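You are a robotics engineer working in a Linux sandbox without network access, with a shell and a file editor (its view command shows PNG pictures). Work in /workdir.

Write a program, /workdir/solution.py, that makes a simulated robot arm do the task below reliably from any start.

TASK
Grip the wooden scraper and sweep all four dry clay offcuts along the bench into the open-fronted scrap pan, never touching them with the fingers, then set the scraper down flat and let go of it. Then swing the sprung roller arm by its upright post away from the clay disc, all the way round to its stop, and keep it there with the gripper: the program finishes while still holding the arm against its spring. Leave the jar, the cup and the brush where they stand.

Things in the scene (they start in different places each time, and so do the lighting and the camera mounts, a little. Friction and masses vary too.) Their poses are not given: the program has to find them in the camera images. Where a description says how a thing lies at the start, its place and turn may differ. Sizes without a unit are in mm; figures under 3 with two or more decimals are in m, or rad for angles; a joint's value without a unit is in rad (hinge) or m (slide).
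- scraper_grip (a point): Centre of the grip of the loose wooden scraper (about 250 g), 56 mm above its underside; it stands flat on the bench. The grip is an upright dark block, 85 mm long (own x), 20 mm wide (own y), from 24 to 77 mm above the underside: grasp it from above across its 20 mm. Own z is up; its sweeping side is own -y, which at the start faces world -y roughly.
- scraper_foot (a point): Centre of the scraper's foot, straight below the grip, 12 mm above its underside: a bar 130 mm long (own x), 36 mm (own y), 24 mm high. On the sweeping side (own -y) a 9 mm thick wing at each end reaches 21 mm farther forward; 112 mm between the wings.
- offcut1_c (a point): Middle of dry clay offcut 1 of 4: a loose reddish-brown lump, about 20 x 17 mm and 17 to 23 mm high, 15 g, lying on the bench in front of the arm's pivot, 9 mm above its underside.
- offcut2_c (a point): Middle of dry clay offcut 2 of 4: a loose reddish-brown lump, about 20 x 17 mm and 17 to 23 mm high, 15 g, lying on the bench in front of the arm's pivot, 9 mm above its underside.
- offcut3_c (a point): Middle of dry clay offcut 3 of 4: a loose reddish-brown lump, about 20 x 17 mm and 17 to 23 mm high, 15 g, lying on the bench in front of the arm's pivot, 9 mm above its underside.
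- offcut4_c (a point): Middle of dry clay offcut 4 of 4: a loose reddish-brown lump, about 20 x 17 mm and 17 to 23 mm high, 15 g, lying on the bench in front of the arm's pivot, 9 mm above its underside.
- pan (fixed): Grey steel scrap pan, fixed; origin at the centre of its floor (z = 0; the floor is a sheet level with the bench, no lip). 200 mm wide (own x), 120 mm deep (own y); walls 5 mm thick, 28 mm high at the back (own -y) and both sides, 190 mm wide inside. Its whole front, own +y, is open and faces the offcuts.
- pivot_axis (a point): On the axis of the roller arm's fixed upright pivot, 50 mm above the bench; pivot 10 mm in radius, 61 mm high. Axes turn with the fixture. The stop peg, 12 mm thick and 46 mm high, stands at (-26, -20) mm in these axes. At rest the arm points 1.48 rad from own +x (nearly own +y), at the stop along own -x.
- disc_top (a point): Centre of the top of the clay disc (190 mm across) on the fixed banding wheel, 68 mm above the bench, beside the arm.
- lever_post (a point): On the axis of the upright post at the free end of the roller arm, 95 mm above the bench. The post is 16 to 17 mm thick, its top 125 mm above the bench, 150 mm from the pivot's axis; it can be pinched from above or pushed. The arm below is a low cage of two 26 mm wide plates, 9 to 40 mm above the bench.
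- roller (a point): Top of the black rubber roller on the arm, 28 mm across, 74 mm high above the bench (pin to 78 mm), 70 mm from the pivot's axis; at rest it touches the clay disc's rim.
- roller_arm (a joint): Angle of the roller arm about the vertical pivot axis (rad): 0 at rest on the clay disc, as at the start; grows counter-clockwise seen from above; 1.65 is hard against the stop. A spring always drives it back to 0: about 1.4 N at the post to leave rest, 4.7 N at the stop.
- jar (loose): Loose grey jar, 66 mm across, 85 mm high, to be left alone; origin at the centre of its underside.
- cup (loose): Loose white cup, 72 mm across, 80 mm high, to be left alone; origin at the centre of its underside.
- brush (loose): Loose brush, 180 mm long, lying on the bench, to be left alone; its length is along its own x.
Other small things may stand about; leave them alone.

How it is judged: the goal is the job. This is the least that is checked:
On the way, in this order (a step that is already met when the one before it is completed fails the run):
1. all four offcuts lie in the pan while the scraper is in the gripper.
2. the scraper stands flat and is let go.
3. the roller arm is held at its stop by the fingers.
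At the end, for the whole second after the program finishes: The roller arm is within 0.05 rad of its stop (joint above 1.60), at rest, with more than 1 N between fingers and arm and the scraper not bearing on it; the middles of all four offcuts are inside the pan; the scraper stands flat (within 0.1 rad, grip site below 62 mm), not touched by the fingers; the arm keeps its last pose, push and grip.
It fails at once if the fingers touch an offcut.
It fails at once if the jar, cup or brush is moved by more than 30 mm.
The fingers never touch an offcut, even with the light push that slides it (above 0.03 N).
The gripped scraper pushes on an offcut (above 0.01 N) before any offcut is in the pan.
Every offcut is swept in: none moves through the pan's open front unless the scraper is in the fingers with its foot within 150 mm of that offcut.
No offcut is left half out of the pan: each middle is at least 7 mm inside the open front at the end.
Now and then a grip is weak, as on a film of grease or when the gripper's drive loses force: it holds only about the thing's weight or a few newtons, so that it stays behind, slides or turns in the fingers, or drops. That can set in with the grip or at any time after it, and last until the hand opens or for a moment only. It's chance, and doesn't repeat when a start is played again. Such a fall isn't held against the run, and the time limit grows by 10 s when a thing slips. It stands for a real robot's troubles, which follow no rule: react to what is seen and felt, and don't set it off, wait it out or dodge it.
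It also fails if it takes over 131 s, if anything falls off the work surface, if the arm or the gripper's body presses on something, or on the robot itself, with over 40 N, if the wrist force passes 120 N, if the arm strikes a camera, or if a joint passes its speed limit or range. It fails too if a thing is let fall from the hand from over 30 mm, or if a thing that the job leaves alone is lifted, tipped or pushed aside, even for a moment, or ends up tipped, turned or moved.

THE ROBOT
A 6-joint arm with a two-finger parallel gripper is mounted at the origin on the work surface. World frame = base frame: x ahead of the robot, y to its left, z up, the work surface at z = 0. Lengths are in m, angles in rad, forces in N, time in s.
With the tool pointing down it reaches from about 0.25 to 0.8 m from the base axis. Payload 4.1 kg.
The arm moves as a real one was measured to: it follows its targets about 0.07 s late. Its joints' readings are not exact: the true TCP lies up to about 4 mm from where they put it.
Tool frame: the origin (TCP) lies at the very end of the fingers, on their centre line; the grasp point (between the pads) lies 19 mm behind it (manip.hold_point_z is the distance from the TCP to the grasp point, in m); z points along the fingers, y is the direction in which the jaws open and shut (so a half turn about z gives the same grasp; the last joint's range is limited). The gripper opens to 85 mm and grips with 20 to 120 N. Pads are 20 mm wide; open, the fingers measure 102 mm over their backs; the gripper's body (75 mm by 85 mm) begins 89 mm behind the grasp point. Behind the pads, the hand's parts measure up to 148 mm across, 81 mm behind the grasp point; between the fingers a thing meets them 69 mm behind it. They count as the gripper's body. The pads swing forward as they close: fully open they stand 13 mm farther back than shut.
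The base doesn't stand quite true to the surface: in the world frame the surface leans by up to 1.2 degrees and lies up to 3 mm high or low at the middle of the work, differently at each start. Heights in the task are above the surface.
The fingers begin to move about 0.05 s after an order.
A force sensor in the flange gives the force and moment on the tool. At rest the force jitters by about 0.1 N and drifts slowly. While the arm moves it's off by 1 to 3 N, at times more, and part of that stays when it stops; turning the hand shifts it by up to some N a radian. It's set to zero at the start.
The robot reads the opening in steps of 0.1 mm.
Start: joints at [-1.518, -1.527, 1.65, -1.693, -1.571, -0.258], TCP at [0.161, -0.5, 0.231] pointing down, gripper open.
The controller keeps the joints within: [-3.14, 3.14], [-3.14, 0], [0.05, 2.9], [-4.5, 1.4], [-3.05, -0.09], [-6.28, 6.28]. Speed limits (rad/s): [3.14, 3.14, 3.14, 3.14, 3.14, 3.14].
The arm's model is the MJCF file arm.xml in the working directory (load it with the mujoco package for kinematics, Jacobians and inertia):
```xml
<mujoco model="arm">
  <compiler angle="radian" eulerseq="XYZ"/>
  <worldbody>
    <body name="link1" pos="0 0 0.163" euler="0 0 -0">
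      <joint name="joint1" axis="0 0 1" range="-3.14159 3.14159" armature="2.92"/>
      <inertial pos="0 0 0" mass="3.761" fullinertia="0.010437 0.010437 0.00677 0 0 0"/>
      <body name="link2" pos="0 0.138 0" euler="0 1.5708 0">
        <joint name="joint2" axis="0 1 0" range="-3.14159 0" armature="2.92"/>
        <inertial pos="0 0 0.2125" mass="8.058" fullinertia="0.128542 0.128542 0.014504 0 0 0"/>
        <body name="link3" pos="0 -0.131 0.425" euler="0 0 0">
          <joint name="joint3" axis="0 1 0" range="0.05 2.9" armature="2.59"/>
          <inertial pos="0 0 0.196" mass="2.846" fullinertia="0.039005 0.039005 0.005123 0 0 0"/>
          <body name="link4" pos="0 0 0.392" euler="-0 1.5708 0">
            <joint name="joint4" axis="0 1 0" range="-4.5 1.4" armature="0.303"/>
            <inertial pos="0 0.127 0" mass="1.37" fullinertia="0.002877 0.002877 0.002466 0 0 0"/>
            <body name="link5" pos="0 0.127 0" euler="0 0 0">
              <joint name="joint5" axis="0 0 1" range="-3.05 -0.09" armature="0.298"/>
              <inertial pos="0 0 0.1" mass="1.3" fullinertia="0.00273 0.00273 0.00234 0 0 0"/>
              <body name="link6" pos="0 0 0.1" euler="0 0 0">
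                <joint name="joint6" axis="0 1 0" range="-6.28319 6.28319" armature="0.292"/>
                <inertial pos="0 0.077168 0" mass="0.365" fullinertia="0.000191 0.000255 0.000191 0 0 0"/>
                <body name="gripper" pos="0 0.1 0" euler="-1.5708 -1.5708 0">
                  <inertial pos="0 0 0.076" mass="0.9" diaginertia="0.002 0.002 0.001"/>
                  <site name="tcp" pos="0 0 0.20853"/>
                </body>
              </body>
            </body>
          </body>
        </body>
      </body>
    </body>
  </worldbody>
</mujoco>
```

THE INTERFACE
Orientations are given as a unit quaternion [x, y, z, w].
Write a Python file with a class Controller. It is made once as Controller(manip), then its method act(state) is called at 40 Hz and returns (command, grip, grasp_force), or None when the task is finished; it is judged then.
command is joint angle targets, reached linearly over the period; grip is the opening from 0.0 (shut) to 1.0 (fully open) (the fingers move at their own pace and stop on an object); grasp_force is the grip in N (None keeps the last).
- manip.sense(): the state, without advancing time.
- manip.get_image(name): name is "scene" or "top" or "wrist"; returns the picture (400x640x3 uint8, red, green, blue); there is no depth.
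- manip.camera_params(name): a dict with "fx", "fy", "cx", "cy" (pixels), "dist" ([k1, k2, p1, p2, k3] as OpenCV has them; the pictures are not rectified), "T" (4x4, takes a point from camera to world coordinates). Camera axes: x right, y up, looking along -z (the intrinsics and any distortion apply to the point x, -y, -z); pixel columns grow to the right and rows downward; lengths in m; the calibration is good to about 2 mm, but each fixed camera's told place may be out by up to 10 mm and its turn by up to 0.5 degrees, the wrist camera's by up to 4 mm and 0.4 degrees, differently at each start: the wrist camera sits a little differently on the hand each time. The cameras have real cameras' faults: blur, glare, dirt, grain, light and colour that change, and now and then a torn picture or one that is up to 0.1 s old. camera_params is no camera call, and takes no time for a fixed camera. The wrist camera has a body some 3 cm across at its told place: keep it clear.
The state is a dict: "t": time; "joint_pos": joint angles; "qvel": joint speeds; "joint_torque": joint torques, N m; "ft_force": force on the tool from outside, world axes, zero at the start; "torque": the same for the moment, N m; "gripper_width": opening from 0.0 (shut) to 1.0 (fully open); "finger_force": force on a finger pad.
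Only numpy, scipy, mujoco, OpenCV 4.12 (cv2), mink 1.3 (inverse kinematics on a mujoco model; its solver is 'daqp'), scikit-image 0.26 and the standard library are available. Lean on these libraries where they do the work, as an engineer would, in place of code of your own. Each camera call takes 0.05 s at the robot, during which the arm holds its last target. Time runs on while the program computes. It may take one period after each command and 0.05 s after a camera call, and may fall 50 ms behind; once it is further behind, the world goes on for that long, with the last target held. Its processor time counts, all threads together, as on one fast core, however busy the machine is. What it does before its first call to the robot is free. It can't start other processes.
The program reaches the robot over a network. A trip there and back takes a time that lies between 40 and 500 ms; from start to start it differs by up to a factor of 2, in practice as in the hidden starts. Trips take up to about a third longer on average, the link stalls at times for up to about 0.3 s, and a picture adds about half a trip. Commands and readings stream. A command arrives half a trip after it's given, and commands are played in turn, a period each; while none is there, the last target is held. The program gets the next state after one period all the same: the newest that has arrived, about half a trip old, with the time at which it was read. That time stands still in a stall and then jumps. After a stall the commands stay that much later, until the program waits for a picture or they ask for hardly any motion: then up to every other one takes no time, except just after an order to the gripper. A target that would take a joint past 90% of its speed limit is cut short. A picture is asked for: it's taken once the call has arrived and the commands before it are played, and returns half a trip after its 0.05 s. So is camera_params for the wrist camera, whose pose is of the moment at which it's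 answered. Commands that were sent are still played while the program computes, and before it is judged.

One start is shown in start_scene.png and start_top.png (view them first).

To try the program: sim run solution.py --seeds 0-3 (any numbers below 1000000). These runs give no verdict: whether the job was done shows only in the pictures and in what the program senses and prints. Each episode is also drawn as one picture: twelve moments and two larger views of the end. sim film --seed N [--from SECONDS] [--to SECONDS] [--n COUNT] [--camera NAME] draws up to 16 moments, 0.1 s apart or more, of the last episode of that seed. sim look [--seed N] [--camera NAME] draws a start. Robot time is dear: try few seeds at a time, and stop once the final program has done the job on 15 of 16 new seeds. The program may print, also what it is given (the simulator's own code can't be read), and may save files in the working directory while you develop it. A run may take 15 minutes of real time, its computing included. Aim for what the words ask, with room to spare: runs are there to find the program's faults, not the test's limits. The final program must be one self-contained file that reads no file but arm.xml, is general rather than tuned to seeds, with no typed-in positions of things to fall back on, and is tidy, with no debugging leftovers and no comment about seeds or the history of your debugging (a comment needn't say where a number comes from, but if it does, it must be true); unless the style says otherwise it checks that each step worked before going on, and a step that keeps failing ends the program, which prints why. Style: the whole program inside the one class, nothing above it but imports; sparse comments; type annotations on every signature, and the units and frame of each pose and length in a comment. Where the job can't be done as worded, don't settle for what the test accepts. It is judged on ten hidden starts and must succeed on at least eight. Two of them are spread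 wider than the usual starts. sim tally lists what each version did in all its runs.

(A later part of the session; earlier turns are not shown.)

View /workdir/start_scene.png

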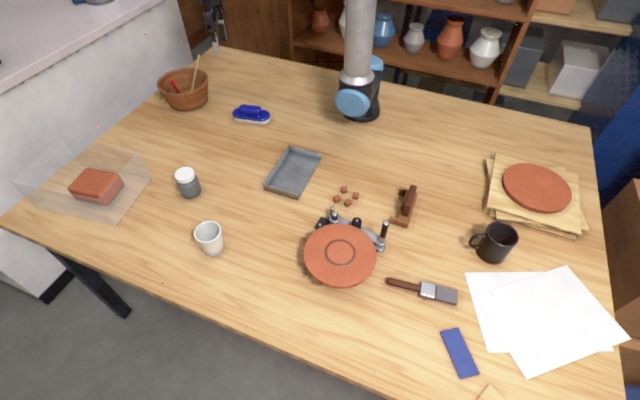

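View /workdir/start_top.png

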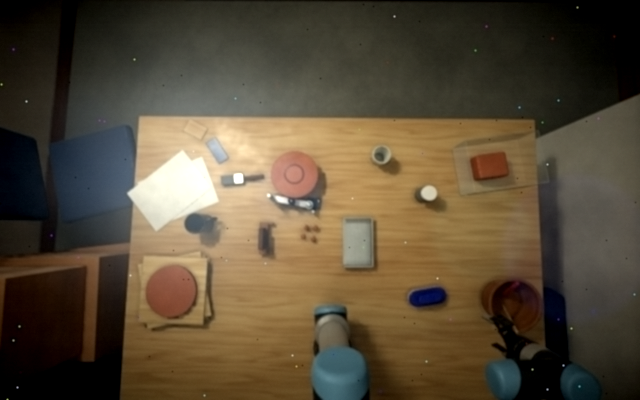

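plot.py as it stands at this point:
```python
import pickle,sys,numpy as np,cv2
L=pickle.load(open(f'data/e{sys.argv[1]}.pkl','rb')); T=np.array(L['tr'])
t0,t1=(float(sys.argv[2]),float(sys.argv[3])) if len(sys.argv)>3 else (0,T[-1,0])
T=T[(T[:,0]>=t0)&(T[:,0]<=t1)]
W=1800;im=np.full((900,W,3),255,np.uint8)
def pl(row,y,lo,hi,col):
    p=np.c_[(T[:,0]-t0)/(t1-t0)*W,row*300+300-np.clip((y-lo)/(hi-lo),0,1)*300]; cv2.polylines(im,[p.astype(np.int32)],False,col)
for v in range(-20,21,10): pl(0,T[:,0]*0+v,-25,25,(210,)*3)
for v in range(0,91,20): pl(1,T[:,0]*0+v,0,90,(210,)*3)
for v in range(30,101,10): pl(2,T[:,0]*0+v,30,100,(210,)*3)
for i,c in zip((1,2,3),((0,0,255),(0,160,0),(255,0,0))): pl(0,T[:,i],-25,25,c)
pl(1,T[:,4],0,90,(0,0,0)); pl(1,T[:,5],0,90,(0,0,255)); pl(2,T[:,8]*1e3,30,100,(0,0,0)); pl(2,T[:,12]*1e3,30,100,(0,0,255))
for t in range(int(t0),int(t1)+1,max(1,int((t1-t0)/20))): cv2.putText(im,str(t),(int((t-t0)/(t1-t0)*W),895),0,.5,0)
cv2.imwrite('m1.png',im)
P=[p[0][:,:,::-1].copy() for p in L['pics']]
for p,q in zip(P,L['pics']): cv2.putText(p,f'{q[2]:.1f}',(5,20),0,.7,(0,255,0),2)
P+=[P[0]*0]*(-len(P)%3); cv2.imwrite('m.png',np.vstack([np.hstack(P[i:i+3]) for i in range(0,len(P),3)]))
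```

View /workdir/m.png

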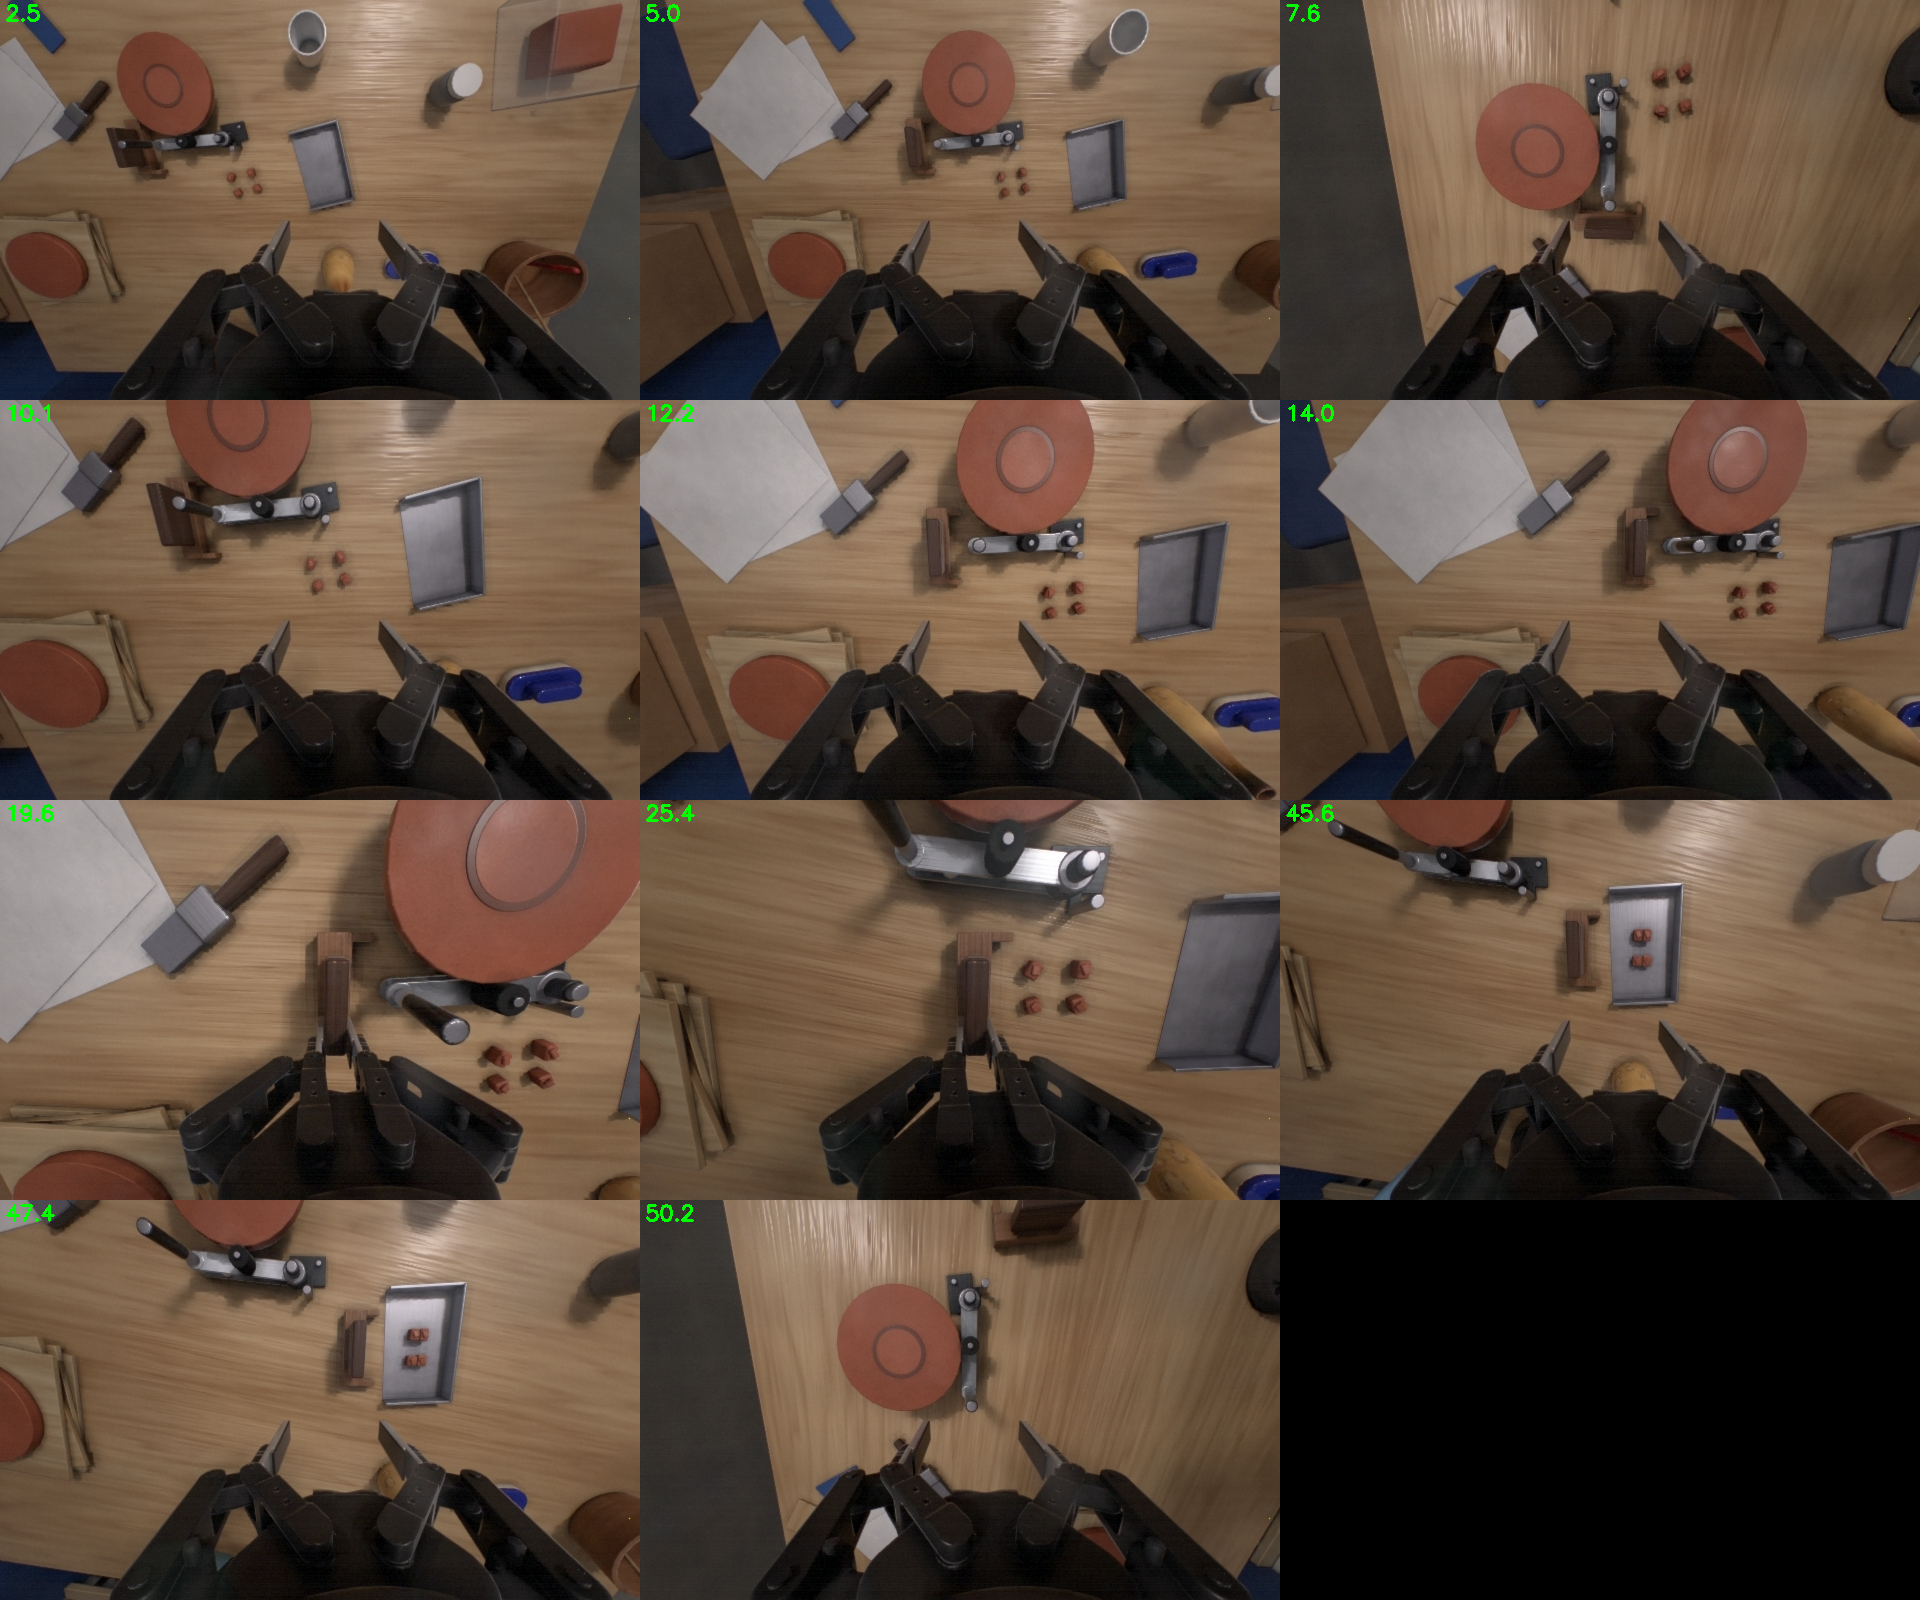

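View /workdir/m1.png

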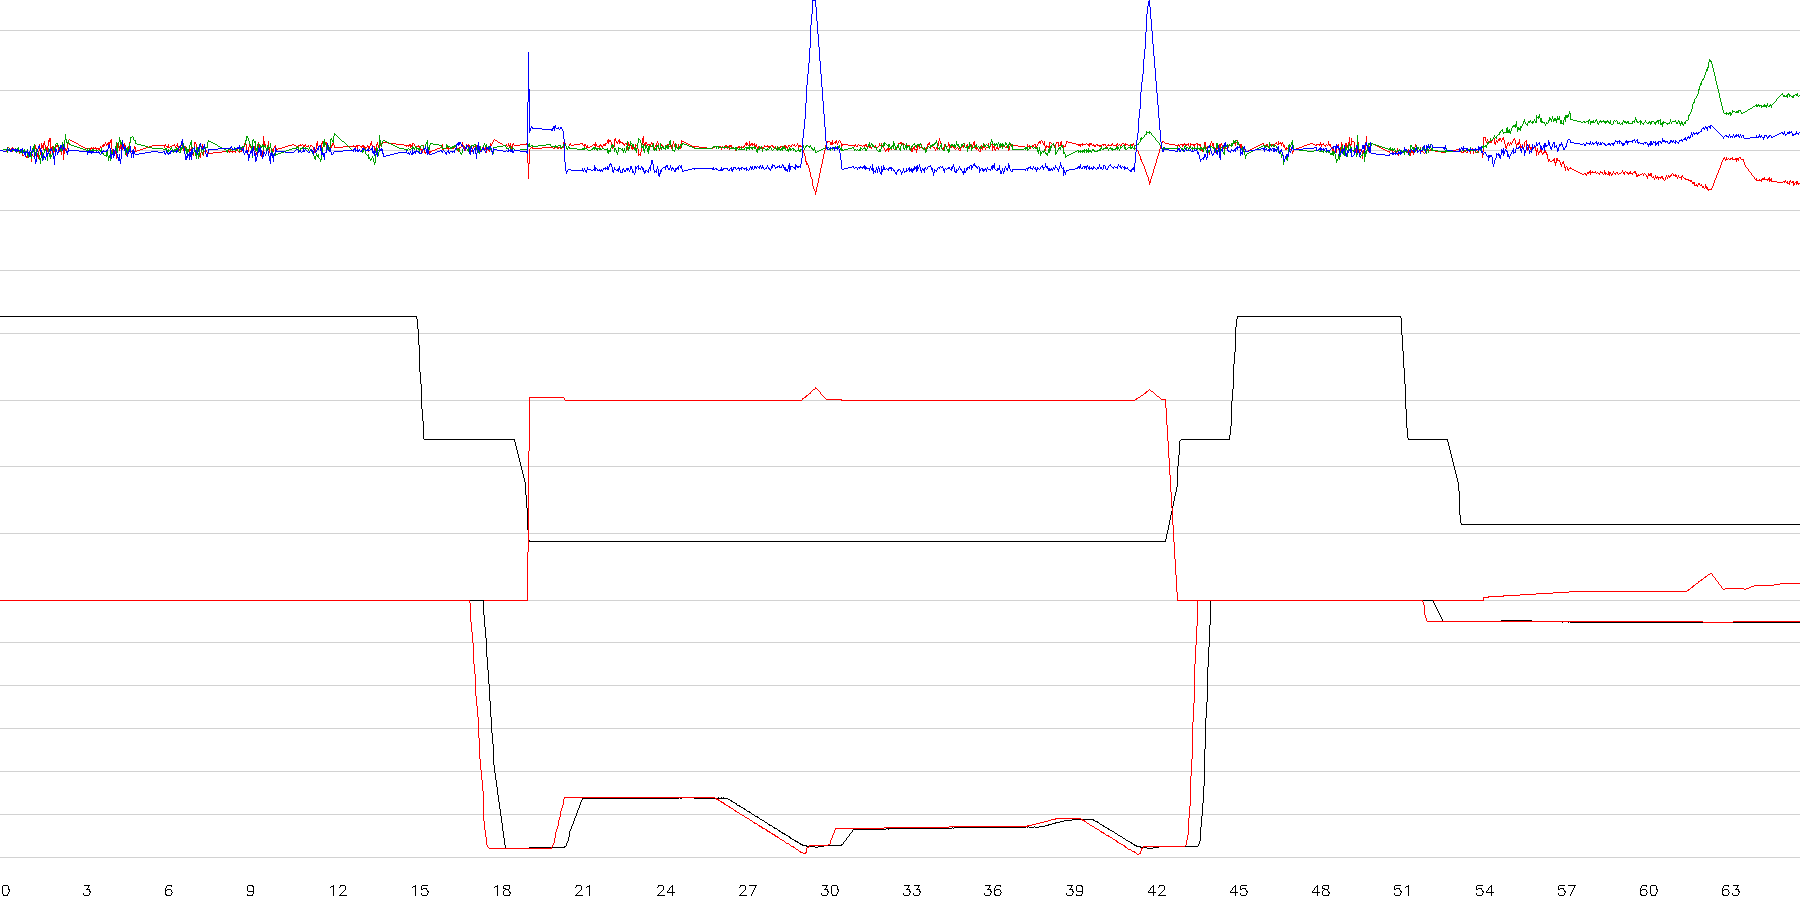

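```bash
cd /workdir; python plot.py 28; python - <<'E'
import pickle,numpy as np
L=pickle.load(open('data/s14.pkl','rb')); c=L[0][1]
def ray(tool,mount,u,v):
    T=tool@mount; d=T[:3,:3]@np.array([(u-c['cx'])/c['fx'],-(v-c['cy'])/c['fy'],-1]); return T[:3,3],d/np.linalg.norm(d)
E=pickle.load(open('data/e14.pkl','rb'))
R=[ray(L[1][2],L[1][3],532,307),ray(E['pics'][4][1],E['mount'],627,393),ray(L[2][2],L[2][3],640,372)]
A=sum(np.eye(3)-np.outer(d,d) for o,d in R); b=sum((np.eye(3)-np.outer(d,d))@o for o,d in R); print('bottle top',np.linalg.solve(A,b))
E
```

View /workdir/m.png

```text
bottle top [ 0.20832525 -0.17666359  0.16840934]
```

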